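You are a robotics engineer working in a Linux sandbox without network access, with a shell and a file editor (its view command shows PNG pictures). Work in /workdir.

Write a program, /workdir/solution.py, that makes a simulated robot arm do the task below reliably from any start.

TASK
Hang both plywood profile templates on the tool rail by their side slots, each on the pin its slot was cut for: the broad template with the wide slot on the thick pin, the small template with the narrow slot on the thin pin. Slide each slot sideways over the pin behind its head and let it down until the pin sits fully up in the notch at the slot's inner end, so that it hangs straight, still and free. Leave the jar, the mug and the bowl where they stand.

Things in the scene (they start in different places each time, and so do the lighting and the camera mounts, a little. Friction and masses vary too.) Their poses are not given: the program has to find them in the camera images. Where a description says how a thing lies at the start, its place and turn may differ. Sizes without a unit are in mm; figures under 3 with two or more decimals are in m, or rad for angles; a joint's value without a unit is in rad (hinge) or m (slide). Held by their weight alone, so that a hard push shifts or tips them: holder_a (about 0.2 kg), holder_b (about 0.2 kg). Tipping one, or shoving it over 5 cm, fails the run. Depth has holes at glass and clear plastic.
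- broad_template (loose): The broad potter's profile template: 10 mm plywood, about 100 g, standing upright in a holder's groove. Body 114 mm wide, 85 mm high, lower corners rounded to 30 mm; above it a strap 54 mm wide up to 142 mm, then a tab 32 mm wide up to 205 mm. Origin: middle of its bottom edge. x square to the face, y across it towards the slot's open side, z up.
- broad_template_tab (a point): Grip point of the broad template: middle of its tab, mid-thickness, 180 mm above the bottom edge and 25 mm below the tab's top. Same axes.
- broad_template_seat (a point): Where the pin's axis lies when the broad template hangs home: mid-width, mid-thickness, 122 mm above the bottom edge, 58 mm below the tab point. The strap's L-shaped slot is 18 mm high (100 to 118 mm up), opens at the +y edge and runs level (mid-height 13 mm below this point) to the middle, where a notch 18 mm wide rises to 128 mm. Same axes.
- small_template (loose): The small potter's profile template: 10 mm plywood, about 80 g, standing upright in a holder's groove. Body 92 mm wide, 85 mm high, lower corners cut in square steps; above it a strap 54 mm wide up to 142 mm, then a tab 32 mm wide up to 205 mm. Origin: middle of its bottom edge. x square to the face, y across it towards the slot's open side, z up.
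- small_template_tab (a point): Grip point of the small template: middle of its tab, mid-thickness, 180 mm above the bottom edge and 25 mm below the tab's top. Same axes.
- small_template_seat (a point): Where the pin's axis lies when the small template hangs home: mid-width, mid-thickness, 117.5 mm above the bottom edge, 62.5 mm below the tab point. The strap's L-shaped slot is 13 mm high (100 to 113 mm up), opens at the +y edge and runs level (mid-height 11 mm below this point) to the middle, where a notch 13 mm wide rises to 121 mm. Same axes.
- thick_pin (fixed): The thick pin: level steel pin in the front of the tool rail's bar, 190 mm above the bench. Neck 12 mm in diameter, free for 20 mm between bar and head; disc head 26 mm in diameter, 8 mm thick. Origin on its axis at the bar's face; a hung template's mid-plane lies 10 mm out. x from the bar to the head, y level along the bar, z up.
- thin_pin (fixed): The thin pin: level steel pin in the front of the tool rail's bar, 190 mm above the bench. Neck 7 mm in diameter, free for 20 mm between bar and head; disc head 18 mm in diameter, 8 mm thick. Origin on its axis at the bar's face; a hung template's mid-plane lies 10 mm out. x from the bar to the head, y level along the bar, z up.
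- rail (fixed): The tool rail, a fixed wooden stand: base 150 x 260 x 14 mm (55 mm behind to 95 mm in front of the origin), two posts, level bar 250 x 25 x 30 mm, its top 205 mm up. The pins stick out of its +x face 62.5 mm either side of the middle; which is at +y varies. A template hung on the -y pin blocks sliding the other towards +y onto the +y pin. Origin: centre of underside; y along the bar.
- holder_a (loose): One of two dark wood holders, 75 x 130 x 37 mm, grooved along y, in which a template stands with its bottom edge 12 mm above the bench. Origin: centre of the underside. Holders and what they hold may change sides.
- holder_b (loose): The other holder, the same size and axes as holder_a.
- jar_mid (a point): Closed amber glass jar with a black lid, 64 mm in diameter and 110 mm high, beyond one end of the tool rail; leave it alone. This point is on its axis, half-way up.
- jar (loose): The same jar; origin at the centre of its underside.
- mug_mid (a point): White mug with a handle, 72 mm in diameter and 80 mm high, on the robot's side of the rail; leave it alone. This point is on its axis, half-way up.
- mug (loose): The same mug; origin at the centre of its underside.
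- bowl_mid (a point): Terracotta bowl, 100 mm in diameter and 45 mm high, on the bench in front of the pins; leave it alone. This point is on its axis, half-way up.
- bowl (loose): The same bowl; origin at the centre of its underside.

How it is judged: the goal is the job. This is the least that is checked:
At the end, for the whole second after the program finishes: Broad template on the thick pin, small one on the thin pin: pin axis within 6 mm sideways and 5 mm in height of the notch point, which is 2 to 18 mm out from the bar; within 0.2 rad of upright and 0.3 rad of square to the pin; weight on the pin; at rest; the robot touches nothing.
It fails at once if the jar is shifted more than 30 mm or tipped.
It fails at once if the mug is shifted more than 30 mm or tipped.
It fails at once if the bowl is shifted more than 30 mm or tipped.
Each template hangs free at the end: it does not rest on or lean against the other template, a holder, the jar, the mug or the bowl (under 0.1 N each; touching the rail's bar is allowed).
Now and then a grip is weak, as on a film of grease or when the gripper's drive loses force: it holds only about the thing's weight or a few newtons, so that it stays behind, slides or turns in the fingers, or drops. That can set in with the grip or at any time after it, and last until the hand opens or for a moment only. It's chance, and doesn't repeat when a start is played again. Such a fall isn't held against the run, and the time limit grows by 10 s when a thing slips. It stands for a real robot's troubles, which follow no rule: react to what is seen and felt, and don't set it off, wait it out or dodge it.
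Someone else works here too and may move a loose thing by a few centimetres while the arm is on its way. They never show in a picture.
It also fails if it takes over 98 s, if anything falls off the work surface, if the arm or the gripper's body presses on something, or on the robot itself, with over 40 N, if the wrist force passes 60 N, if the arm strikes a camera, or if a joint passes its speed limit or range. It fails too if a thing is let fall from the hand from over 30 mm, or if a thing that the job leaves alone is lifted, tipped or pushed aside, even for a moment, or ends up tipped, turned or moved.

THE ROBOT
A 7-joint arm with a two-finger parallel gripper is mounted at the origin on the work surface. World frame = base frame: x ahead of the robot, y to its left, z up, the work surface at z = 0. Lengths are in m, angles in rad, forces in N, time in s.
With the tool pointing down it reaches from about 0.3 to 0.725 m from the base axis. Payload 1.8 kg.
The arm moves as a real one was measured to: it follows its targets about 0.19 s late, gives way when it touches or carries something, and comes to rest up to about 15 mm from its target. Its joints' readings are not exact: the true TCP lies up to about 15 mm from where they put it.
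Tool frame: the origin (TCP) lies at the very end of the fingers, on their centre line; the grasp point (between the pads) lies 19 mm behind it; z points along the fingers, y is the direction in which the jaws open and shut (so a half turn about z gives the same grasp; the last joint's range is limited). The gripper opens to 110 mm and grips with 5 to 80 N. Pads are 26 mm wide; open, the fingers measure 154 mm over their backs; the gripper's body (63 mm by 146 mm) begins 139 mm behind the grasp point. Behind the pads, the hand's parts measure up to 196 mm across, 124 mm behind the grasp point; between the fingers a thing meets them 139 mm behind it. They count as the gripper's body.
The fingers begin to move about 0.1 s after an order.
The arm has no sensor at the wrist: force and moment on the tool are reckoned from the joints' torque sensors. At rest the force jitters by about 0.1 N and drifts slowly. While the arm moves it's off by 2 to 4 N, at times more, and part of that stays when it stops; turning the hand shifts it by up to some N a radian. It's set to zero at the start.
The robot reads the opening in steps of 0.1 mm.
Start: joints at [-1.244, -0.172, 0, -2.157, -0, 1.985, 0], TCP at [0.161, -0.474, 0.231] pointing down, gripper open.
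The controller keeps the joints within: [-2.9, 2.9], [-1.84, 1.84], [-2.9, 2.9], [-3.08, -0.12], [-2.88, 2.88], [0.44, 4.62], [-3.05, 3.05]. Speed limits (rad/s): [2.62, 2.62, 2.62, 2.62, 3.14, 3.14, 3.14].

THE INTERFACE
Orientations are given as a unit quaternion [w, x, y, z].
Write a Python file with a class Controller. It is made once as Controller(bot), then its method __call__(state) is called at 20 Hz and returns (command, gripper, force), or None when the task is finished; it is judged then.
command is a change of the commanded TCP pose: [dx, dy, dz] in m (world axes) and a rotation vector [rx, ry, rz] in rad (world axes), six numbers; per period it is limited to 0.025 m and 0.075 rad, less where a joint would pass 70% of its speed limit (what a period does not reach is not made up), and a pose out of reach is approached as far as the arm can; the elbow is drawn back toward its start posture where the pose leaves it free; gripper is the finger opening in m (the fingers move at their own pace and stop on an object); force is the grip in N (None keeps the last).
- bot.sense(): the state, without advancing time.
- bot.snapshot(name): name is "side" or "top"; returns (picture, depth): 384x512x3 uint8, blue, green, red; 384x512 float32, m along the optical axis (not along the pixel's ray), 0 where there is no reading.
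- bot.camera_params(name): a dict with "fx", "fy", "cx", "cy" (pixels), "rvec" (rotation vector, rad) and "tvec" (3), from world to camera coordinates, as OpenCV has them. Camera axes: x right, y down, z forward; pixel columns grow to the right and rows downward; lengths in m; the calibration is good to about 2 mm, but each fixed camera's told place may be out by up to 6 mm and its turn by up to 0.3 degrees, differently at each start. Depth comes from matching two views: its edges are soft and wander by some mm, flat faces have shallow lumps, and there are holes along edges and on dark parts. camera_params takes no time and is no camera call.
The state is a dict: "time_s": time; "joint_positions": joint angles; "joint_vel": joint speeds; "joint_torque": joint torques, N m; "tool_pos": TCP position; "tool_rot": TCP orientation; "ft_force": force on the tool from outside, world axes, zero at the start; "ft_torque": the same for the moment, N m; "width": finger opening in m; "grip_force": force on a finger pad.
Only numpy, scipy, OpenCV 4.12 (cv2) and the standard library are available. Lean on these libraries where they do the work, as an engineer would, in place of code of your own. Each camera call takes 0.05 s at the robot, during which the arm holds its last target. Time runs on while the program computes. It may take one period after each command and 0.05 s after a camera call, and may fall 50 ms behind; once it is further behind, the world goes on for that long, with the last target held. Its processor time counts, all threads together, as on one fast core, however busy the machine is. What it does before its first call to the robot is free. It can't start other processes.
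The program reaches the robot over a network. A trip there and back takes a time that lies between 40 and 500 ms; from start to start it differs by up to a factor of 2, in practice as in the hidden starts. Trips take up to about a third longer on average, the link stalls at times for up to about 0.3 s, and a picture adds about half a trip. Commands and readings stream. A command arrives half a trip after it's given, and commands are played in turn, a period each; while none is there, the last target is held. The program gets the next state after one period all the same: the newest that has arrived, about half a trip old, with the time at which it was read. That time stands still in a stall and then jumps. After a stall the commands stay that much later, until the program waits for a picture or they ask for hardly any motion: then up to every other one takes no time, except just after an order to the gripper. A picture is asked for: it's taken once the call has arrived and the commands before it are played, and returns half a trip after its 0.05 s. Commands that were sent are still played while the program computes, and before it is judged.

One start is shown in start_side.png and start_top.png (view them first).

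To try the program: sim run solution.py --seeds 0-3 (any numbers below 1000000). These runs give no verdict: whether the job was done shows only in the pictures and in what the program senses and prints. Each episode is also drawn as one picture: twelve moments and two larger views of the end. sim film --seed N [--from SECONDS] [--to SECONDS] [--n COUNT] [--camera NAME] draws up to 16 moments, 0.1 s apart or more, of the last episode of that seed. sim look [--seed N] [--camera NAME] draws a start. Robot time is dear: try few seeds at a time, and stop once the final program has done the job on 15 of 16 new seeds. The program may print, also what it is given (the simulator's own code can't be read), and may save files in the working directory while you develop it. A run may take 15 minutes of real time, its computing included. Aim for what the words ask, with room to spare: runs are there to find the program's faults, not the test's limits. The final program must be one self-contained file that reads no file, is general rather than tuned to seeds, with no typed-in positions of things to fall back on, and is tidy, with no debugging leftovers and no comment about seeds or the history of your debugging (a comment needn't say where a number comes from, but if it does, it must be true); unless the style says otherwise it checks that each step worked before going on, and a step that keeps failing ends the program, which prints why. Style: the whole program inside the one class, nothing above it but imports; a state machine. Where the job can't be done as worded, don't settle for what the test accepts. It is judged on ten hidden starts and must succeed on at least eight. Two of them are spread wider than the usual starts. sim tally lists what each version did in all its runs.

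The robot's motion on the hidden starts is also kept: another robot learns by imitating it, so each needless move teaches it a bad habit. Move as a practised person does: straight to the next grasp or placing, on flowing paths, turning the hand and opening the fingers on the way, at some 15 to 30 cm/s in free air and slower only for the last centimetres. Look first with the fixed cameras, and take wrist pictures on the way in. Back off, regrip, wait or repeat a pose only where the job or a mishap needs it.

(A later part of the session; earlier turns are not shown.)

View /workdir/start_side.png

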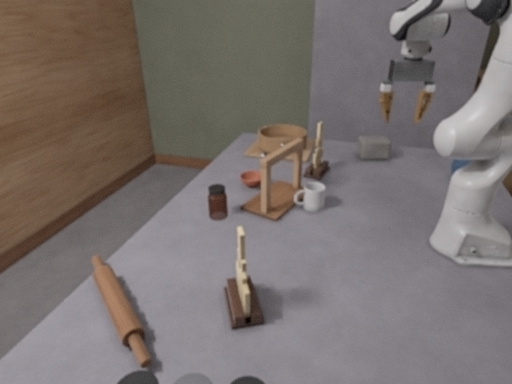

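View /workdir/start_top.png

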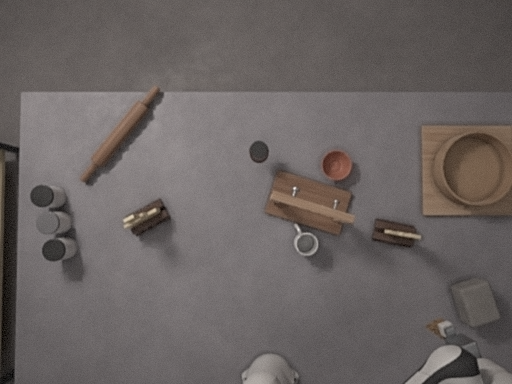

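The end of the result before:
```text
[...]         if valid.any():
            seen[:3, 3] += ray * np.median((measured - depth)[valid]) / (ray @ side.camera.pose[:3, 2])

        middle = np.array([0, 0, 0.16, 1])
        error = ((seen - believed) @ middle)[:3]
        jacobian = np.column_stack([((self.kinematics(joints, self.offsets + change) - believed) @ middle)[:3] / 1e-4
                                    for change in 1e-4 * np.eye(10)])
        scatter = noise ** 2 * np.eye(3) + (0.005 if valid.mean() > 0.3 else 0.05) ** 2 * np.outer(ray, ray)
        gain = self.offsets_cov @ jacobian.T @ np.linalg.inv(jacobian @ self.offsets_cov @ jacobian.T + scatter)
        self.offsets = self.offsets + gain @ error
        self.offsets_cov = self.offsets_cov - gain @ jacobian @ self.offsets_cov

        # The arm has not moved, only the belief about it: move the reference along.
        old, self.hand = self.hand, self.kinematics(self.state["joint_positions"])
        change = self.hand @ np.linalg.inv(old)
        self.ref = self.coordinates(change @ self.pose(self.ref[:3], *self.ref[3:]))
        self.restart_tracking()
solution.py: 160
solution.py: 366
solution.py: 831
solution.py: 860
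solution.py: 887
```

```bash
cd /workdir && wc -l solution.py && sed -n 1,470p solution.py
```

```bash
cd /workdir && sed -n 470,930p solution.py
```

```text
911 solution.py
from collections import deque
from itertools import product
from types import SimpleNamespace

import cv2
import numpy as np
from scipy.ndimage import gaussian_filter1d
from scipy.optimize import least_squares
from scipy.spatial.transform import Rotation


class Controller:
    """Hangs the two profile templates on their pins.

    A state machine: each state is a generator that yields once per control period and
    returns the next state. Things are found by laying the edges of box models over the
    pictures; the last millimetres at the pin are found by touch.

    Poses are 4x4 matrices. The hand frame lies at the TCP with x along the jaws' travel and
    z back along the fingers, so it is level when the tool points down.
    """

    PERIOD = 0.05
    TOOL_AXES = np.array([[0., -1, 0], [-1, 0, 0], [0, 0, -1]])
    # Modified Denavit-Hartenberg rows (a, d, alpha); the last d reaches the TCP.
    LINKS = [(0, 0.333, 0), (0, 0, -np.pi / 2), (0, 0.316, np.pi / 2), (0.0825, 0, np.pi / 2),
             (-0.0825, 0.384, -np.pi / 2), (0, 0, np.pi / 2), (0.088, 0.348, np.pi / 2)]
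    STRETCH = 0.69          # longest shoulder-to-wrist distance that is used
    STEERED = np.array([0, 0, -0.05, 1])  # point the tracking loop steers, near a held slot
    CONTACT = np.array([0, 0, -0.29])     # a held strap, from where moments are reckoned
    LAG = 0.4               # from a command to its reading
    STIFFNESS = 550.0
    FORCE_NOISE, MOMENT_NOISE = 1.2, 0.06
    FAST = 0.28
    GRIP = 70.0
    OPEN = 0.06

    GROOVE_Z = 0.012        # a template's bottom edge in its holder
    GRASP_Z = 0.159         # TCP above the bottom edge
    CARRY_Z = 0.155         # bottom edge in transit, clear of the jar even after a slip
    PIN_Y, PIN_Z = 0.0625, 0.190
    BAR_X = 0.0125          # the bar's face in the rail frame
    FRONT_X = 0.069         # lane in front of the pin heads
    STAND_X, BASE_Z = 0.07, 0.014  # where a template can stand on the rail's base
    LEAN = -0.035           # pitch that keeps a template's body off the posts

    # ------------------------------------------------------------------ state machine

    def __init__(self, bot):
        self.bot = bot
        self.rail_model = self.model([-55, 95, -130, 130, 0, 14], [-12.5, 12.5, -125, 125, 175, 205],
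                                     [-12.5, 12.5, -125, -98, 14, 175], [-12.5, 12.5, 98, 125, 14, 175])
        self.holder_model = self.model([-37.5, 37.5, -65, 65, 0, 12], [-28.5, -6.5, -65, 65, 12, 37],
                                       [6.5, 28.5, -65, 65, 12, 37])
        self.broad = self.template("broad", width=114, slot=18, notch_top=128, neck=12, head=26)
        self.small = self.template("small", width=92, slot=13, notch_top=121, neck=7, head=18)
        self.cameras = {}
        # Kalman estimate of the arm's error: seven joint offsets and a shift of the base.
        self.offsets = np.zeros(10)
        self.offsets_cov = np.diag([0.006 ** 2] * 7 + [0.004 ** 2] * 3)
        self.wrenches = deque(maxlen=5)
        self.noise_fit = [np.eye(3) * 0.01, np.zeros(3)]  # normal equations, see push()
        self.trail = deque(maxlen=5)
        self.state = self.ref = self.part = None
        self.pressing = np.zeros((1, 3))
        self.unloading = np.zeros(3)
        self.opening = 0.11
        self.steps = self.survey()

    def __call__(self, state):
        self.read(state)
        if self.ref is None:
            self.ref = self.coordinates(self.hand)
            self.restart_tracking()
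        while self.steps is not None:
            try:
                next(self.steps)
                return self.command(), self.opening, self.GRIP
            except StopIteration as done:
                self.steps = done.value() if done.value else None
        return None

    def say(self, text):
        print(f"{self.state['time_s']:5.1f} s  {text}")

    def retry(self, why, state, limit=3):
        """The state that deals with a mishap, or the end if that mishap keeps happening."""
        part = self.part
        part.mishaps[why] = part.mishaps.get(why, 0) + 1
        if part.mishaps[why] > limit:
            return self.give_up(f"{part.name} template: {why}, {limit + 1} times")
        self.say(f"{part.name} template: {why}")
        return state

    def give_up(self, why):
        self.say(f"giving up: {why}")

    # ------------------------------------------------------------------ states

    def survey(self):
        """Find the rail and the templates, and plan the order and the hand's turns."""
        for _ in range(3):
            views = yield from self.look("top", "side")
            if self.find_scene(*views):
                break
        else:
            return self.give_up("cannot find the rail and both templates")
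        self.sight_hand(views[1], noise=0.005)
        self.todo = sorted([self.broad, self.small], key=lambda part: -part.pin_y)
        self.choose_turns()
        self.opening = self.OPEN
        return self.reach

    def reach(self):
        """Move to just above the next template's tab."""
        self.part = self.todo[0]
        here, goal = self.ref[:3], self.grasp_pose(0.078)
        stops = []
        if np.linalg.norm(goal[:2, 3] - here[:2]) > 0.1:
            near_rail = np.linalg.norm(here[:2] - self.rail[:2, 3]) < 0.2
            if near_rail:
                stops.append((np.r_[here[:2], 0.325], 0.2))
            middle = np.r_[(here[:2] + goal[:2, 3]) / 2, 0.32 if near_rail else 0.28]
            middle[:2] *= max(1, 0.39 / np.linalg.norm(middle[:2]))
            stops.append((middle, self.FAST))
        yield from self.travel(stops + [(goal, self.FAST)], blend=0.025)
        return self.aim

    def aim(self):
        """Look again from above the tab: the holder may have been moved."""
        views = yield from self.look("top", "side")
        self.sight_hand(views[1])
        before = self.part.pose[:3, 3]
        self.refind(self.part, views)
        moved = np.linalg.norm(self.part.pose[:3, 3] - before)
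        if moved > 0.008:
            self.say(f"{self.part.name} template has moved by {moved * 1000:.0f} mm")
        return self.grasp

    def grasp(self):
        """Come down round the tab and close."""
        goal = self.grasp_pose(0)
        force = self.state["ft_force"][2]
        struck = yield from self.travel([(self.grasp_pose(0.064), 0.15), (goal, 0.12)], blend=0.008,
                                        until=lambda: self.state["ft_force"][2] > force + 8)
        if struck:
            return self.retry("the fingers met something", self.reach)
        yield from self.wait(14, until=lambda: np.linalg.norm(self.hand[:3, 3] - goal[:3, 3]) < 0.006)
        if (yield from self.close()):
            return self.carry
        yield from self.open(self.OPEN)
        return self.retry("no firm grip", self.reach)

    def carry(self):
        """Lift out of the groove and go round the rail's end to the front of the pin."""
        x, y, _ = self.in_rail(self.held()[:3, 3])
        side = np.sign(y)
        stops = [(self.ref[:3] + [0, 0, 0.04], 0.12), (self.ref[:3] + [0, 0, 0.085], 0.2)]
        if x < self.FRONT_X - 0.016:
            stops.append((self.rail_pose(self.FRONT_X - 0.016, side * np.clip(abs(y), 0.21, 0.23), self.CARRY_Z), self.FAST))
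        stops.append((self.rail_pose(self.FRONT_X + 0.003, side * 0.165, self.CARRY_Z), self.FAST))
        if side > 0:
            stops.append((self.rail_pose(self.FRONT_X + 0.003, 0.07, self.CARRY_Z - 0.01), self.FAST))
        front = self.entry_pose(self.FRONT_X)
        back = stops[-1][0][:3, 3] - front[:3, 3]
        stops += [(front[:3, 3] + 0.022 * back / np.linalg.norm(back), 0.22), (front, 0.07)]
        if (yield from self.travel(stops, blend=0.015, end_speed=0.03, keep_turn=2, until=lambda: not self.holding())):
            return self.recover
        return self.touch if self.firm() else self.retry("the grip is weak", self.regrip)

    def touch(self):
        """Bring the strap against the bar, beside the pin and with the slot at its height."""
        inward = -self.rail[:3, 0]

        def on_bar():
            force, x = self.push()[0], self.slot_error()[0]
            if x > 0.035:
                self.tare()
                return False
            return force > 5 or (force > self.least_push() and x < 0.018 and self.speed(inward) < 0.019)

        self.tare()
        felt = yield from self.feel(self.entry_pose(self.BAR_X + 0.04), inward, lambda: 0.025, on_bar,
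                                    lambda: self.slot_error()[0] < -0.008 or not self.firm())
        self.bar_x = self.slot_error()[0]
        self.back_off(inward, 0.025, 0.003)
        if not self.firm():
            return self.retry("the grip is weak", self.regrip)
        if not felt or self.bar_x > 0.018:
            self.part.room += 0.006
            return self.retry("the strap did not reach the bar", self.regrip)
        return self.slide

    def slide(self):
        """Slide the slot over the neck until the pin meets the slot's inner end."""
        along = self.rail[:3, 1]

        def stopped():
            force, y = -self.push()[1], self.slot_error()[1]
            if not self.firm():  # The template would turn in the fingers instead of stopping the arm.
                return y < -0.026 or (y > 0 and force > self.least_push())
            return force > 5 or (force > 2 and y > -0.015 and self.speed(along) < 0.008)

        felt = yield from self.feel(self.pin_pose(self.bar_x + 0.004, self.slot_error()[1], 0), along,
                                    lambda: 0.032 if self.slot_error()[1] < -0.02 else 0.02, stopped,
                                    lambda: self.slot_error()[1] > (0.025 if self.firm() else 0.012))
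        self.back_off(along, 0.017, 0)
        if self.slot_error()[1] < -0.02 or (self.firm() and not felt):
            return self.retry("the slot missed the pin" if self.firm() else "the grip is weak", self.regrip)
        return self.lower

    def lower(self):
        """Let the template down until the pin carries it at the top of the notch."""
        part, down = self.part, np.array([0., 0, -1])
        _, y, z = self.slot_error()

        def deep_enough():
            return z - self.slot_error()[2] > part.drop - 0.0042

        self.tare()
        felt = yield from self.feel(self.pin_pose(self.bar_x + 0.005, y - 0.0015, z - 0.006), down, lambda: 0.028,
                                    lambda: self.push()[2] > (3.5 if deep_enough() else 9) and self.speed(down) < 0.012,
                                    lambda: z - self.slot_error()[2] > part.drop + 0.008)
        self.back_off(down, 0.028, 0)
        part.felt_home = felt and deep_enough() and self.firm()
        if part.felt_home or not self.holding() or (deep_enough() and not self.firm()):
            return self.release
        yield from self.travel([(self.pin_pose(self.bar_x + 0.004, y, z), 0.05)])
        yield from self.wait(20, until=lambda: self.slot_error()[2] > z - 0.002)
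        self.tare()
        return self.retry("the pin is not in the notch", self.slide if felt else self.regrip)

    def release(self):
        """Let go once the load is off the fingers, and look if a weak grip made touch unsure."""
        yield from self.wait(3)
        yield from self.open(self.OPEN)
        if not self.part.felt_home:
            views = yield from self.look("side", "side", "side")
            if all(self.absent(side, self.hung_pose(self.part)) for side in views):
                return self.give_up(f"the {self.part.name} template has fallen")
        self.todo.pop(0)
        return self.reach if self.todo else self.finish

    def finish(self):
        """Withdraw upward, and watch until both templates are seen on the rail and still."""
        yield from self.travel([(self.ref[:3] + [0, 0, 0.09], 0.2)])
        parts = unseen = (self.broad, self.small)
        before, quiet = None, 0
        for _ in range(20):
            side, = yield from self.look("side")
            unseen = [part for part in unseen if self.absent(side, self.hung_pose(part))]
            still = before is not None and all(self.stirring(before, side, part) < 0.014 for part in parts)
            before, quiet = side, quiet + 1 if still else 0
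            if quiet >= 3:
                break
        if unseen:
            return self.give_up(f"the {unseen[0].name} template is not on its pin")
        return self.say("both templates hang" + (" still" if quiet >= 3 else ", but were not seen to come to rest"))

    def regrip(self):
        """Stand the template on the rail's base and grip it anew, which undoes a slip in the fingers."""
        down = np.array([0., 0, -1])
        x, y, z = self.in_rail(self.held()[:3, 3])
        stand_y = max(self.entry_y(), -0.095)

        def standing(height):
            return self.rail @ self.pose([self.STAND_X, stand_y, height]) @ np.linalg.inv(self.hold())

        stops = [(standing(z), 0.12)]
        out, along, up = self.slot_error()
        if out < 0.025 and along > -0.055:  # Clear the pin's head first.
            stops.insert(0, (self.pin_pose(out + 0.001, min(along - 0.02, -0.06), up), 0.06))
        yield from self.travel(stops, end_speed=0.03, until=lambda: not self.holding())
        self.tare()
        yield from self.feel(standing(z - 0.015), down, lambda: 0.04 if self.held()[2, 3] > 0.035 else 0.02,
                             lambda: self.push()[2] > 5 and self.speed(down) < 0.012,
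                             lambda: self.held()[2, 3] < self.BASE_Z)
        if not self.holding():
            return self.recover
        self.back_off(down, 0.02, 0)
        x, y, z = self.in_rail(self.held()[:3, 3])
        self.part.pose = self.rail @ self.pose([x, y, self.BASE_Z])
        yield from self.wait(3)
        yield from self.open(0.03)
        if z > self.BASE_Z + 0.005:
            yield from self.travel([(self.grasp_pose(0), 0.08)])
            yield from self.wait(8)
        if not (yield from self.close()):
            return self.give_up(f"cannot grip the {self.part.name} template again")
        yield from self.travel([(self.ref[:3] + [0, 0, 0.03], 0.12), (self.entry_pose(self.FRONT_X), 0.1)],
                               blend=0.008, end_speed=0.03, until=lambda: not self.holding())
        return self.touch

    def recover(self):
        """The hand is empty too soon: go back if the template has stayed in its holder."""
        yield from self.open(self.OPEN)
        views = yield from self.look("top", "side")
        part = self.part
        self.refind(part, views)
        if self.side_score(views[1], part.model, part.pose, part.holder) > 0.32:
            return self.retry("left behind in its holder", self.reach)
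        return self.give_up(f"the {part.name} template has fallen")

    # ------------------------------------------------------------------ gripper

    def holding(self):
        return 0.003 < self.state["width"] < 0.016

    def firm(self):
        return self.holding() and self.state["grip_force"] > 0.85 * self.GRIP

    def open(self, width):
        self.opening = width
        yield from self.wait(24, until=lambda: self.state["width"] > 0.02)

    def close(self):
        """Close on the tab, afresh if the grip is weak; True once it is firm."""
        for attempt in range(3):
            if attempt:
                yield from self.open(0.03)
            self.opening = 0.0
            yield from self.wait(30, until=lambda: self.state["width"] < 0.012)
            yield from self.wait(5, until=self.firm)
            self.grasp_joints = self.state["joint_positions"].copy()
            if self.firm() or not self.holding():
                break
        return self.firm()

    # ------------------------------------------------------------------ task geometry

    @staticmethod
    def pose(position=(0, 0, 0), yaw=0.0, pitch=0.0, roll=0.0):
        matrix = np.eye(4)
        matrix[:3, :3] = Rotation.from_euler("ZYX", [yaw, pitch, roll]).as_matrix()
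        matrix[:3, 3] = position
        return matrix

    @staticmethod
    def apply(pose, points):
        return np.asarray(points) @ pose[:3, :3].T + pose[:3, 3]

    @staticmethod
    def yaw_of(pose):
        return np.arctan2(pose[1, 0], pose[0, 0])

    def coordinates(self, pose):
        """Position, yaw, pitch and roll, with the yaw that keeps the last joint within a half turn."""
        yaw, pitch, roll = Rotation.from_matrix(pose[:3, :3]).as_euler("ZYX")
        neutral = np.arctan2(pose[1, 3], pose[0, 3]) + np.pi / 2
        return np.r_[pose[:3, 3], neutral + (yaw - neutral + np.pi) % (2 * np.pi) - np.pi, pitch, roll]

    def choose_turns(self):
        """Of the two ways to grasp each tab, take those that turn the last joint least."""
        def cost(turns):
            angles = [self.state["joint_positions"][6]]
            for part, turn in zip(self.todo, turns):
                for pose in (part.pose, self.rail):
                    x, y, _, yaw = self.coordinates(pose @ self.pose(yaw=turn))[:4]
                    angles.append(np.arctan2(y, x) + np.pi / 2 - yaw)
            return np.abs(np.diff(angles)).sum() + 100 * max(0, np.abs(angles).max() - 2.6)

        for part, turn in zip(self.todo, min(product((0, np.pi), repeat=2), key=cost)):
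            part.turn = turn

    def grasp_pose(self, above):
        return self.pose(self.part.pose[:3, 3] + [0, 0, self.GRASP_Z + above], self.yaw_of(self.part.pose) + self.part.turn)

    def hold(self):
        """The template's pose in the hand: centred between the pads and parallel to them."""
        turn = self.pose(yaw=self.part.turn)
        seen = np.linalg.inv(self.kinematics(self.grasp_joints) @ turn) @ self.part.pose
        return turn @ self.pose([0, *seen[1:3, 3]], roll=np.arctan2(seen[2, 1], seen[1, 1]))

    def held(self):
        return self.hand @ self.hold()

    def in_rail(self, point):
        return (point - self.rail[:3, 3]) @ self.rail[:3, :3]

    def entry_y(self):
        """Where along the rail the strap clears the pin's head with room to spare."""
        return self.part.pin_y - self.part.head / 2 - 0.027 - self.part.room

    def rail_pose(self, x, y, z):
        """Hand pose that puts the slot at x, y in the rail frame and the bottom edge at height z."""
        slot = self.part.slot_z
        return (self.rail @ self.pose([x, y, z + slot], pitch=self.LEAN) @ self.pose([0, 0, -slot])
                @ np.linalg.inv(self.hold()))

    def entry_pose(self, x):
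        return self.rail_pose(x, self.entry_y(), self.PIN_Z - self.part.slot_z)

    def hung_pose(self, part):
        return self.rail @ self.pose([self.BAR_X + 0.008, part.pin_y, self.PIN_Z - part.slot_z - part.drop])

    def slot_error(self):
        """Offset along the rail's axes from: strap on the bar, pin at the end of the level slot."""
        part = self.part
        return (self.in_rail(self.apply(self.held(), [0, -part.play, part.slot_z]))
                - [self.BAR_X + 0.005, part.pin_y, self.PIN_Z])

    def pin_pose(self, x, y, z):
        """Hand pose that gives this slot_error."""
        part = self.part
        return self.rail_pose(self.BAR_X + 0.005 + x, part.pin_y + part.play + y, self.PIN_Z - part.slot_z + z)

    # ------------------------------------------------------------------ arm

    def kinematics(self, joints, offsets=None):
        """The hand's pose for these joint readings, corrected by the arm's estimated error."""
        offsets = self.offsets if offsets is None else offsets
        pose = np.eye(4)
        pose[:3, 3] = offsets[7:]
        for (a, d, alpha), angle in zip(self.LINKS, joints + offsets[:7]):
            c, s, ca, sa = np.cos(angle), np.sin(angle), np.cos(alpha), np.sin(alpha)
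            pose = pose @ [[c, -s, 0, a], [s * ca, c * ca, -sa, -sa * d], [s * sa, c * sa, ca, ca * d], [0, 0, 0, 1]]
        pose[:3, :3] = pose[:3, :3] @ self.flange_to_hand
        return pose

    def read(self, state):
        if self.state is None:
            self.flange_to_hand = np.eye(3)
            flange = self.kinematics(state["joint_positions"])[:3, :3]
            tool = Rotation.from_quat(np.roll(state["tool_rot"], -1)).as_matrix()
            self.flange_to_hand = flange.T @ tool @ self.TOOL_AXES
        self.fresh = self.state is None or state["time_s"] > self.state["time_s"]
        self.state = state
        self.hand = self.kinematics(state["joint_positions"])
        if self.fresh:
            self.wrenches.append(np.ravel([state["ft_force"], state["ft_torque"]] @ self.hand[:3, :3]))
            if len(self.wrenches) > 1 and state["width"] > 0.04:
                force, moment = np.split(self.wrenches[-1] - self.wrenches[-2], 2)
                self.noise_fit[0] += force @ force * np.eye(3) - np.outer(force, force)
                self.noise_fit[1] += np.cross(force, moment)
            self.trail.append((state["time_s"], (self.hand @ self.STEERED)[:3]))

    def speed(self, direction):
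        (then, old), (now, new) = self.trail[0], self.trail[-1]
        return (new - old) @ direction / (now - then)

    def tare(self):
        self.zero = np.mean(self.wrenches, 0)

    def push(self):
        """Force on the strap since the last tare, along the rail's axes.

        The force readings' noise acts as if at one point of the hand, which is learnt while the
        hand is empty. The moment about that point is much steadier, so it is given more weight.
        """
        noise_lever = np.cross(np.linalg.solve(*self.noise_fit), np.eye(3)).T
        contact_lever = np.cross(self.CONTACT, np.eye(3)).T
        force, moment = np.split(np.mean(list(self.wrenches)[-2:], 0) - self.zero, 2)
        weight = self.FORCE_NOISE / self.MOMENT_NOISE
        push = np.linalg.lstsq(np.vstack([np.eye(3), weight * (contact_lever - noise_lever)]),
                               np.r_[force, weight * (moment - noise_lever @ force)], rcond=None)[0]
        return self.hand[:3, :3] @ push @ self.rail[:3, :3]

    def least_push(self):
        """The smallest level push that stands out from the noise."""
        lever = abs(self.CONTACT[2] - np.linalg.solve(*self.noise_fit)[2])
        return max(1.0, 1.8 / np.hypot(1 / self.FORCE_NOISE, lever / self.MOMENT_NOISE))

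    def within_reach(self, pose):
        """Tilt the tool outward where pointing straight down would overstretch the arm."""
        outward = np.r_[pose[:2, 3], 0] / np.linalg.norm(pose[:2, 3])
        wrist = pose[:3, 3] + self.LINKS[6][1] * pose[:3, 2] - self.LINKS[6][0] * outward
        excess = np.linalg.norm(wrist - [0, 0, self.LINKS[0][1]]) - self.STRETCH
        tilt = np.logaddexp(0, excess / 0.005) * 0.005 / 0.35
        pose[:3, :3] = Rotation.from_rotvec(np.cross(outward, [0, 0, tilt])).as_matrix() @ pose[:3, :3]
        return pose
```

```text
        return pose

    def command(self):
        """The reference's step, plus integral action on the error from where the arm should be by now."""
        def between(start, end):
            return np.r_[end[:3, 3] - start[:3, 3], Rotation.from_matrix(end[:3, :3] @ start[:3, :3].T).as_rotvec()]

        target = self.within_reach(self.pose(self.ref[:3], *self.ref[3:]))
        step = between(self.sent, target)
        self.sent = target
        relief = self.unloading * min(1, 0.007 / (np.linalg.norm(self.unloading) + 1e-9))
        self.unloading -= relief
        step[:3] += relief
        motion = 0.25 * between(self.expected, self.in_flight[0])
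        self.in_flight.append(target)
        self.expected = self.expected.copy()
        self.expected[:3, 3] += motion[:3]
        self.expected[:3, :3] = Rotation.from_rotvec(motion[3:]).as_matrix() @ self.expected[:3, :3]
        if self.fresh:
            error = ((self.expected - self.hand) @ self.STEERED)[:3]
            # Error along the path is mostly lag, and error along a push is contact.
            error -= motion[:3] * (error @ motion[:3]) / (motion[:3] @ motion[:3] + 0.0005 ** 2)
            error -= self.pressing @ error @ self.pressing
            gain = 1.8 / (1 + (np.linalg.norm(motion[:3]) / self.PERIOD / 0.12) ** 2)
            step[:3] += gain * self.PERIOD * np.clip(error, -0.01, 0.01)
            twist = between(self.hand, self.expected)[3:]
            step[3:] += 0.7 * self.PERIOD * (twist - np.clip(twist, -0.02, 0.02)) * (np.abs(motion[3:]) < 0.003)
        return step

    def wait(self, periods, until=lambda: False):
        for _ in range(periods):
            if until():
                return
            yield

    def travel(self, stops, blend=0.003, end_speed=0.0, keep_turn=0, until=lambda: False):
        """Follow a rounded path through (pose or position, speed) stops; True if `until` cut it short.

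        The hand turns evenly between the stops that are poses, but not before stop `keep_turn`.
        """
        rows = np.array([self.ref] + [self.coordinates(stop) if stop.ndim == 2 else np.r_[stop, [np.nan] * 3]
                                      for stop, _ in stops])
        rows[:keep_turn, 3:] = self.ref[3:]
        along = np.r_[0, np.cumsum(np.linalg.norm(np.diff(rows[:, :3], axis=0), axis=1) + 1e-6)]
        s, ds = np.linspace(0, along[-1], max(8, int(along[-1] / 0.001)), retstep=True)
        path = np.column_stack([np.interp(s, along[np.isfinite(c)], c[np.isfinite(c)]) for c in rows.T])
        pad = len(s) - 1
        path = np.pad(path, ((pad, pad), (0, 0)), "reflect", reflect_type="odd")
        path = gaussian_filter1d(path, min(blend / ds, pad / 4), axis=0)[pad:-pad]

        slope = np.gradient(path, ds, axis=0)
        bend = np.linalg.norm(np.gradient(slope[:, :3], ds, axis=0), axis=1)
        limits = np.array([speed for _, speed in stops])[np.searchsorted(along[1:-1], s)]
        squared = np.minimum.reduce([limits, np.sqrt(0.9 / (bend + 1e-9)),
                                     1.1 / (np.linalg.norm(slope[:, 3:], axis=1) + 1e-9)]) ** 2
        squared[0] = min(squared[0], 0.02 ** 2)
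        squared[-1] = min(squared[-1], end_speed ** 2)
        gain = 2 * 0.55 * s
        squared = np.minimum(np.minimum.accumulate(squared - gain) + gain,
                             np.minimum.accumulate((squared + gain)[::-1])[::-1] - gain)
        speed = np.sqrt(np.maximum(squared, 0))
        times = np.r_[0, np.cumsum(2 * ds / (speed[1:] + speed[:-1]))]
        for t in np.linspace(0, times[-1], int(np.ceil(times[-1] / self.PERIOD)) + 1)[1:]:
            if until():
                return True
            self.ref = np.array([np.interp(t, times, column) for column in path.T])
            yield
        return False

    def feel(self, start, direction, speed, felt, too_far, leaning=(0, 0, 0)):
        """Move along a line from `start`, pausing while no readings arrive; True if stopped by `felt`."""
        self.pressing = np.array([direction, leaning], float)
        offset, periods = self.coordinates(start) - self.ref, 0
        while not (felt() or too_far()) and self.holding() and periods < 140 and self.lead(direction) < 0.05:
            if self.fresh:
                share = min(0.4, 0.003 / (np.linalg.norm(offset[:3]) + 1e-9))
                self.ref = self.ref + share * offset + np.r_[self.pressing[0] * speed() * self.PERIOD, 0, 0, 0]
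                offset *= 1 - share
                periods += 1
            yield
        self.pressing = np.zeros((1, 3))
        return felt()

    def lead(self, direction):
        """How far the reference is ahead of the hand."""
        return ((self.pose(self.ref[:3], *self.ref[3:]) - self.hand) @ self.STEERED)[:3] @ direction

    def back_off(self, direction, speed, gap):
        """Take back what was commanded into a contact met at this speed, and stand `gap` off it.

        The gap counts twice because joint friction swallows about as much again.
        """
        force = max(0, -self.rail[:3, :3] @ self.push() @ direction)
        self.unloading -= direction * (speed * self.LAG + force / self.STIFFNESS + 2 * gap)
        self.ref[:3] -= (self.lead(direction) + gap) * direction
        self.restart_tracking()

    def restart_tracking(self):
        self.sent = self.expected = self.within_reach(self.pose(self.ref[:3], *self.ref[3:]))
        self.in_flight = deque([self.sent] * 5, maxlen=5)

    # ------------------------------------------------------------------ models

    @staticmethod
    def model(*boxes):
        """Points along the edges of a union of boxes, each [x0, x1, y0, y1, z0, z1] in mm."""
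        boxes = np.reshape(boxes, (-1, 3, 2)) / 1000
        points, axes = [], []
        for box, axis in product(boxes, range(3)):
            count = max(1, round(np.ptp(box[axis]) / 0.005))
            values = list(box)
            values[axis] = box[axis, 0] + np.ptp(box[axis]) * (np.arange(count) + 0.5) / count
            points += product(*values)
            axes += [axis] * 4 * count
        points, directions = np.array(points), np.eye(3)[axes]
        # Round a true edge, an odd number of the four quadrants is solid.
        probes = points[:, None, None] + 1e-4 * np.array(list(product((-1, 1), repeat=3)))[:, None]
        solid = ((probes > boxes[..., 0]) & (probes < boxes[..., 1])).all(3).any(2).sum(1)
        edge = solid % 4 == 2
        return SimpleNamespace(boxes=boxes, points=points[edge], directions=directions[edge])

    def template(self, name, width, slot, notch_top, neck, head):
        half = width / 2
        model = self.model(*[[-5, 5, *yz] for yz in (
            (15 - half, half - 15, 0, 20), (-half, half, 20, 85), (-27, 27, 85, 100),
            (-27, -slot / 2, 100, notch_top), (slot / 2, 27, 100 + slot, notch_top),
            (-27, 27, notch_top, 142), (-16, 16, 142, 205))])
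        slot_z = 100 + slot / 2
        return SimpleNamespace(name=name, model=model, head=head / 1000, slot_z=slot_z / 1000,
                               play=(slot - neck) / 2000, drop=(notch_top - neck / 2 - slot_z) / 1000,
                               room=0.015, mishaps={})

    def hand_model(self, width):
        """The gripper's body and the two white finger mounts."""
        gap = width * 500
        return self.model([-73, 73, -25, 25, 159, 231], [gap + 12, gap + 43, -13, 13, 120, 146],
                          [-gap - 43, -gap - 12, -13, 13, 120, 146])

    # ------------------------------------------------------------------ vision

    def look(self, *names):
        """Views from these cameras, once the arm has had time to slow down."""
        yield from self.wait(3 if self.part else 0)
        views = [self.view(name, *self.bot.snapshot(name), self.bot.sense()) for name in names]
        self.read(self.bot.sense())
        return views

    def view(self, name, picture, depth, state):
        """A picture, white-balanced on the bench, with its colour gradients and its camera."""
        if name not in self.cameras:
            self.cameras[name] = self.level_camera(self.bot.camera_params(name), depth)
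        camera = self.cameras[name]
        rows, columns = np.nonzero(depth[::6, ::6])
        rows, columns = rows * 6, columns * 6
        bench = np.abs(self.unproject(camera, rows, columns, depth[rows, columns])[:, 2]) < 0.015
        colour = (picture / np.median(picture[rows[bench], columns[bench]], 0)).astype(np.float32)
        channels = cv2.transform(colour, np.array([[0.114, 0.587, 0.299], [-2, 2, 0], [0, -2, 2]]))
        channels = cv2.GaussianBlur(channels, (0, 0), 0.5)
        du, dv = (cv2.Sobel(channels, -1, *order, scale=1 / 8) for order in ((1, 0), (0, 1)))
        tensor = cv2.merge([cv2.transform(a * b, np.ones((1, 3))) for a, b in ((du, du), (du, dv), (dv, dv))])
        nearest = cv2.erode(np.where(depth > 0, depth, np.float32(9)), np.ones((5, 5)))
        return SimpleNamespace(camera=camera, colour=colour, depth=depth, nearest=nearest, tensor=tensor, state=state)

    def level_camera(self, told, depth):
        """The camera as told, turned so that the bench it sees is level."""
        pose = self.pose(told["tvec"])
        pose[:3, :3] = Rotation.from_rotvec(told["rvec"]).as_matrix()
        camera = SimpleNamespace(pose=np.linalg.inv(pose), depth_scale=1.0, matrix=np.array(
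            [[told["fx"], 0, told["cx"]], [0, told["fy"], told["cy"]], [0, 0, 1]]))
        rows, columns = 3 * np.array(np.nonzero(depth[::3, ::3]))
        points = self.unproject(camera, rows, columns, depth[rows, columns])
        points = points[(np.abs(points[:, 2]) < 0.025) & (np.hypot(points[:, 0], points[:, 1]) < 0.85)]
        terms = np.column_stack([points[:, :2] - camera.pose[:2, 3], np.ones(len(points))])
        flat = np.ones(len(points), bool)
        for tolerance in (0.012, 0.008, 0.008):
            plane = np.linalg.lstsq(terms[flat], points[flat, 2], rcond=None)[0]
            flat = np.abs(points[:, 2] - terms @ plane) < tolerance
        camera.pose[:3, :3] = Rotation.from_rotvec([-plane[1], plane[0], 0]).as_matrix() @ camera.pose[:3, :3]
        camera.measured_height = camera.pose[2, 3] - plane[2]
        return camera

    def unproject(self, camera, rows, columns, depth):
        rays = np.column_stack([columns, rows, np.ones(len(rows))]) @ np.linalg.inv(camera.matrix).T
        return self.apply(camera.pose, rays * np.reshape(depth, (-1, 1)))

    @staticmethod
    def project(camera, points, poses=np.eye(4)):
        """Pixel columns, rows and depths of points, for one pose or a stack of poses."""
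        matrix = (camera.matrix @ np.linalg.inv(camera.pose)[:3] @ poses).astype(np.float32)
        image = matrix[..., :3] @ np.transpose(points).astype(np.float32) + matrix[..., 3:]
        depth = image[..., 2, :]
        return image[..., 0, :] / depth, image[..., 1, :] / depth, depth

    @staticmethod
    def sample(image, u, v, method=cv2.INTER_LINEAR):
        return cv2.remap(image, np.atleast_2d(u), np.atleast_2d(v), method)

    def hidden(self, camera, points, model, pose):
        """Which world points the model hides from the camera."""
        inverse = np.linalg.inv(pose)
        points = self.apply(inverse, points)[:, None, :, None]
        rays = self.apply(inverse, camera.pose[:3, 3])[:, None] - points
        cuts = (model.boxes + [2e-4, -2e-4] - points) / (rays + 1e-12)
        enter, leave = cuts.min(3).max(2), cuts.max(3).min(2)
        return (leave > np.maximum(enter, 0)).any(1)

    def outline(self, view, model, pose, others=(), margin=0.25):
        """The model's edge points in sight, their directions in the picture, and their lengths in pixels."""
        u, v, depth = self.project(view.camera, model.points, pose)
        seen = self.sample(view.nearest, u, v, cv2.INTER_NEAREST)[0] > depth - margin
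        for other in [(model, pose), *others]:
            seen[seen] = ~self.hidden(view.camera, self.apply(pose, model.points[seen]), *other)
        ahead = self.project(view.camera, model.points + 0.005 * model.directions, pose)
        du, dv = (ahead[0] - u)[seen], (ahead[1] - v)[seen]
        length = np.hypot(du, dv) + 1e-6
        across = np.array([dv * dv, -2 * du * dv, du * du]) / length ** 2
        return SimpleNamespace(view=view, points=model.points[seen], across=across, length=length)

    def group_outline(self, views, group):
        """Outlines of (model, pose) pairs that move as one, in the frame of the first."""
        lines = []
        for view, (model, pose) in product(views, group):
            lines.append(self.outline(view, model, pose, [thing for thing in group if thing[0] is not model]))
            lines[-1].points = self.apply(np.linalg.inv(group[0][1]) @ pose, lines[-1].points)
        return lines

    def score(self, outlines, poses, every=1):
        """How strongly the pictures show the outlines at each pose, from 0 to 1."""
        total, length = np.zeros(len(poses)), 1e-6
        for line in outlines:
            if len(line.points):
                u, v, _ = self.project(line.view.camera, line.points[::every], poses)
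                tensor = self.sample(line.view.tensor, u, v, cv2.INTER_CUBIC if every == 1 else cv2.INTER_LINEAR)
                gradient = np.sqrt(np.maximum(sum(tensor[..., i] * line.across[i, ::every] for i in range(3)), 0))
                total += (gradient / (gradient + 0.1)) @ line.length[::every]
                length += line.length[::every].sum()
        return total / length

    def align(self, outlines, pose, pivot=(0, 0, 0), **spans):
        """The best pose and its score: a grid search, then ever finer grids round the best.

        Each span is (half range, first step) of x, y, z, roll, pitch or yaw in the model's frame.
        """
        columns = [("x", "y", "z", "roll", "pitch", "yaw").index(name) for name in spans]
        step = np.array([step for _, step in spans.values()])
        grid = np.stack(np.meshgrid(*[np.arange(-round(span / step), round(span / step) + 1) * step
                                      for span, step in spans.values()]), -1).reshape(-1, len(spans))
        around = np.array(list(product((-1, 0, 1), repeat=len(spans))))
        for level in range(6):
            twists = np.zeros((len(grid), 6))
            twists[:, columns] = grid
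            moves = np.tile(np.eye(4), (len(grid), 1, 1))
            moves[:, :3, :3] = Rotation.from_rotvec(twists[:, 3:]).as_matrix()
            moves[:, :3, 3] = twists[:, :3] + pivot - moves[:, :3, :3] @ pivot
            scores = self.score(outlines, pose @ moves, 1 if level else 3)
            best = scores.argmax()
            grid = grid[best] + around * step * 0.6 ** (level + 1)
        return pose @ moves[best], scores[best]

    def find_scene(self, top, side):
        """Locate the rail, the holders and the templates, and tell which goes where."""
        rail, holders = self.spot_rail(top), self.spot_holders(top)
        if rail is None or len(holders) < 2:
            return False
        self.rail, _ = self.align([self.outline(top, self.rail_model, rail)], rail,
                                  x=(0.009, 0.003), y=(0.015, 0.003), yaw=(0.05, 0.025))
        holders = [self.fit_holder(top, holder) for holder in holders]
        parts = (self.broad, self.small)
        fits = [[self.fit_template(top, part, holder) for holder in holders] for part in parts]
        match = np.array([[quality for _, quality in row] for row in fits])

        def assign():
            for part, row, i in zip(parts, fits, (0, 1) if np.trace(match) > np.trace(match[::-1]) else (1, 0)):
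                part.holder, part.pose = holders[i], row[i][0]

        assign()
        self.match_side_camera(side, [[(self.rail_model, self.rail)]] + [
            [(self.holder_model, part.holder), (part.model, part.pose)] for part in parts])
        match += [[300 * self.side_score(side, part.model, pose, holder) for (pose, _), holder in zip(row, holders)]
                  for part, row in zip(parts, fits)]
        assign()
        self.broad.pin_y = max((self.PIN_Y, -self.PIN_Y), key=lambda y: self.pin_size(top, y))
        self.small.pin_y = -self.broad.pin_y
        return True

    def spot_rail(self, top):
        """Rough rail pose, from the long narrow patch at the height of its bar."""
        rows, columns = np.nonzero(top.depth)
        points = self.unproject(top.camera, rows, columns, top.depth[rows, columns])
        mask = np.zeros(top.depth.shape, np.uint8)
        mask[rows, columns] = np.abs(points[:, 2] - 0.2) < 0.03
        _, labels, stats, _ = cv2.connectedComponentsWithStats(mask)
        for label in 1 + np.flatnonzero(stats[1:, cv2.CC_STAT_AREA] > 200):
            patch = points[labels[rows, columns] == label, :2]
            spread, axes = np.linalg.eigh(np.cov(patch.T))
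            width, length = np.sqrt(12 * spread)
            if width < 0.05 and abs(length - 0.25) < 0.05:
                return self.pose([*patch.mean(0), 0], np.arctan(axes[1, 0] / axes[0, 0]))
        return None

    def spot_holders(self, top):
        """Rough poses of the two dark brown patches most like a holder in size."""
        blue, green, red = cv2.split(cv2.GaussianBlur(top.colour, (0, 0), 1))
        rows, columns = np.nonzero((red - blue > 0.04) & (green < 0.72))
        height = self.unproject(top.camera, rows, columns, top.depth[rows, columns])[:, 2]
        mask = np.zeros(top.depth.shape, np.uint8)
        mask[rows, columns] = (top.depth[rows, columns] == 0) | ((height > 0.012) & (height < 0.22))
        mask = cv2.morphologyEx(mask, cv2.MORPH_OPEN, np.ones((2, 2)))
        mask = cv2.morphologyEx(mask, cv2.MORPH_CLOSE, cv2.getStructuringElement(cv2.MORPH_ELLIPSE, (11, 11)))
        _, labels, stats, _ = cv2.connectedComponentsWithStats(mask)
        eye, found = top.camera.pose[:3, 3], []
        for label in 1 + np.flatnonzero(stats[1:, cv2.CC_STAT_AREA] > 300):
            rays = self.unproject(top.camera, *np.nonzero(labels == label), 1) - eye
            patch = eye + rays * (0.025 - eye[2]) / rays[:, 2:]
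            centre, sides, angle = cv2.minAreaRect(patch[:, :2].astype(np.float32))
            yaw = np.arctan(np.tan(np.radians(angle + 90 * (sides[0] > sides[1]))))
            found.append((abs(min(sides) - 0.075) + abs(max(sides) - 0.135), self.pose([*centre, 0], yaw)))
        return [pose for misfit, pose in sorted(found, key=lambda item: item[0])[:2] if misfit < 0.05]

    def fit_holder(self, top, pose):
        upright = (self.small.model, pose @ self.pose([0, 0, self.GROOVE_Z]))
        lines = [self.outline(top, self.holder_model, pose, [upright])]
        return self.align(lines, pose, x=(0.009, 0.003), y=(0.009, 0.003), yaw=(0.12, 0.06))[0]

    def fit_template(self, top, part, holder):
        """The template's pose in this holder and how well it fits.

        Its place along the groove is where its silhouette best covers the plywood pixels;
        its slight lean comes from the edges.
        """
        centre = np.ravel(self.project(top.camera, [[0, 0, 0.1]], holder)[:2]).round()
        patch = cv2.resize(cv2.getRectSubPix(top.colour, (65, 65), centre.tolist()), None, fx=4, fy=4)
        blue, green, red = cv2.split(patch)
        plywood = np.clip(np.minimum((green - 0.7) / 0.15, (red - blue - 0.13) / 0.06), -1, 1)
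        corners = np.vstack([list(product(*box)) for box in part.model.boxes[1:]])

        def cover(y):
            pixels = np.column_stack(self.project(top.camera, corners + [0, y, self.GROOVE_Z], holder)[:2])
            silhouette = np.zeros(plywood.shape, np.uint8)
            for box in ((pixels - centre + 32.5) * 4).astype(np.int32).reshape(-1, 8, 2):
                cv2.fillConvexPoly(silhouette, cv2.convexHull(box), 1)
            return plywood[silhouette > 0].sum() / 16

        y = max(np.arange(-0.021, 0.022, 0.0015), key=cover)
        pose = holder @ self.pose([0, y, self.GROOVE_Z])
        pose, score = self.align([self.outline(top, part.model, pose, [(self.holder_model, holder)])], pose,
                                 pitch=(0.025, 0.0125))
        return pose, cover(y) + 300 * score

    def match_side_camera(self, side, groups):
        """Adjust the side camera so that it sees each group of things where the top camera puts it."""
        camera, points, pixels = side.camera, [], []
        for group in groups:
            origin, lines = group[0][1], self.group_outline([side], group)
            seen, _ = self.align(lines, origin, x=(0.024, 0.002), z=(0.018, 0.002))
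            centre = np.vstack([line.points for line in lines]).mean(0, keepdims=True)
            points.append(self.apply(origin, centre)[0])
            pixels.append(np.ravel(self.project(camera, centre, seen)[:2]))
        told = camera.pose

        def misfit(change):
            shift, turn, scale = change[:3] * [0.005, 0.005, 0.004], change[3:6] * [0.003, 0.001, 0.001], change[6] * 0.004
            camera.pose = self.pose(told[:3, 3] + shift, *turn) @ self.pose(-told[:3, 3]) @ told
            camera.depth_scale = 1 + scale
            local = self.apply(np.linalg.inv(camera.pose), points) @ camera.matrix.T
            return np.r_[np.ravel(local[:, :2] / local[:, 2:] - pixels) / 0.3,
                         (camera.pose[2, 3] * camera.depth_scale - camera.measured_height) / 0.001, change]

        misfit(least_squares(misfit, np.zeros(7)).x)

    def pin_size(self, top, y):
        """How much of the brown base the steel pin at y hides from above."""
        u, v, _ = self.project(top.camera, [[self.BAR_X + 0.02, y, self.PIN_Z]], self.rail)
        patch = cv2.getRectSubPix(top.colour, (31, 31), (float(u[0]), float(v[0])))
        brown = cv2.GaussianBlur(patch[..., 2] - patch[..., 0], (0, 0), 0.7)
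        base = cv2.morphologyEx(brown, cv2.MORPH_CLOSE, np.ones((3, 13)))
        return (1 - brown / np.maximum(base, 0.05))[10:19, 9:22].sum()

    def refind(self, part, views):
        """Look for the holder and its template near where they were, and update both if they have moved."""
        inside = np.linalg.inv(part.holder) @ part.pose

        def fit(holder, shift, turn):
            lines = self.group_outline(views, [(self.holder_model, holder), (part.model, holder @ inside)])
            return self.align(lines, holder, x=(shift, 0.003), y=(shift, 0.004), yaw=(turn, 0.07))

        holder, score = fit(part.holder, 0.003, 0.07)
        far, far_score = fit(part.holder, 0.06, 0.28)
        if far_score > score + 0.04:
            holder, _ = fit(far, 0.008, 0.14)
        if np.linalg.norm(holder[:3, 3] - part.holder[:3, 3]) > 0.006 or abs(self.yaw_of(holder) - self.yaw_of(part.holder)) > 0.08:
            part.holder, part.pose = holder, holder @ inside

    def side_score(self, side, model, pose, holder):
        """How well the side picture shows a template at about this pose in its holder."""
        line = self.outline(side, model, pose, [(self.holder_model, holder)])
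        return self.align([line], pose, x=(0.001, 0.001), y=(0.002, 0.002), pitch=(0.02, 0.01))[1]

    def stirring(self, before, after, part):
        """How much two side pictures differ along the edges of a hung template."""
        pose = self.hung_pose(part)
        line = self.outline(after, part.model, pose, [(self.rail_model, self.rail)])
        u, v, _ = self.project(after.camera, line.points, pose)
        change = cv2.GaussianBlur((after.colour - before.colour).mean(2), (0, 0), 1.2)
        change = self.sample(change, u, v)
        return np.percentile(np.abs(change - np.median(change)), 90)

    def absent(self, side, pose):
        """Whether the side camera sees far past where the tab of a template at this pose would be."""
        u, v, depth = self.project(side.camera, [[0, 0, z] for z in np.linspace(0.15, 0.2, 11)], pose)
        beyond = self.sample(side.nearest, u, v, cv2.INTER_NEAREST)[0] > depth + 0.1
        return np.mean(beyond & (self.sample(side.depth, u, v, cv2.INTER_NEAREST)[0] > 0)) > 0.5

    def sight_hand(self, side, noise=0.002):
        """Find the hand in the side picture and update the estimate of the arm's error."""
        joints = side.state["joint_positions"]
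        model, believed = self.hand_model(side.state["width"]), self.kinematics(joints)
        seen, score = self.align([self.outline(side, model, believed, margin=0.1)], believed, x=(0.027, 0.003), z=(0.024, 0.003))
        ray = self.apply(seen, [0, 0, 0.195]) - side.camera.pose[:3, 3]
        ray /= np.linalg.norm(ray)
        face = -0.025 * np.sign(ray @ seen[:3, 1])
        u, v, depth = self.project(side.camera, list(product(np.linspace(-0.05, 0.05, 15), [face],
                                                             np.linspace(0.178, 0.212, 6))), seen)
        measured = self.sample(side.depth, u, v, cv2.INTER_NEAREST)[0] / side.camera.depth_scale
        valid = np.abs(measured - depth) < 0.04
        if valid.any():
            seen[:3, 3] += ray * np.median((measured - depth)[valid]) / (ray @ side.camera.pose[:3, 2])

        middle = np.array([0, 0, 0.16, 1])
        error = ((seen - believed) @ middle)[:3]
        jacobian = np.column_stack([((self.kinematics(joints, self.offsets + change) - believed) @ middle)[:3] / 1e-4
                                    for change in 1e-4 * np.eye(10)])
        scatter = noise ** 2 * np.eye(3) + (0.005 if valid.mean() > 0.3 else 0.05) ** 2 * np.outer(ray, ray)
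        gain = self.offsets_cov @ jacobian.T @ np.linalg.inv(jacobian @ self.offsets_cov @ jacobian.T + scatter)
        self.offsets = self.offsets + gain @ error
        self.offsets_cov = self.offsets_cov - gain @ jacobian @ self.offsets_cov

        # The arm has not moved, only the belief about it: move the reference along.
        old, self.hand = self.hand, self.kinematics(self.state["joint_positions"])
        change = self.hand @ np.linalg.inv(old)
        self.ref = self.coordinates(change @ self.pose(self.ref[:3], *self.ref[3:]))
        self.restart_tracking()
```

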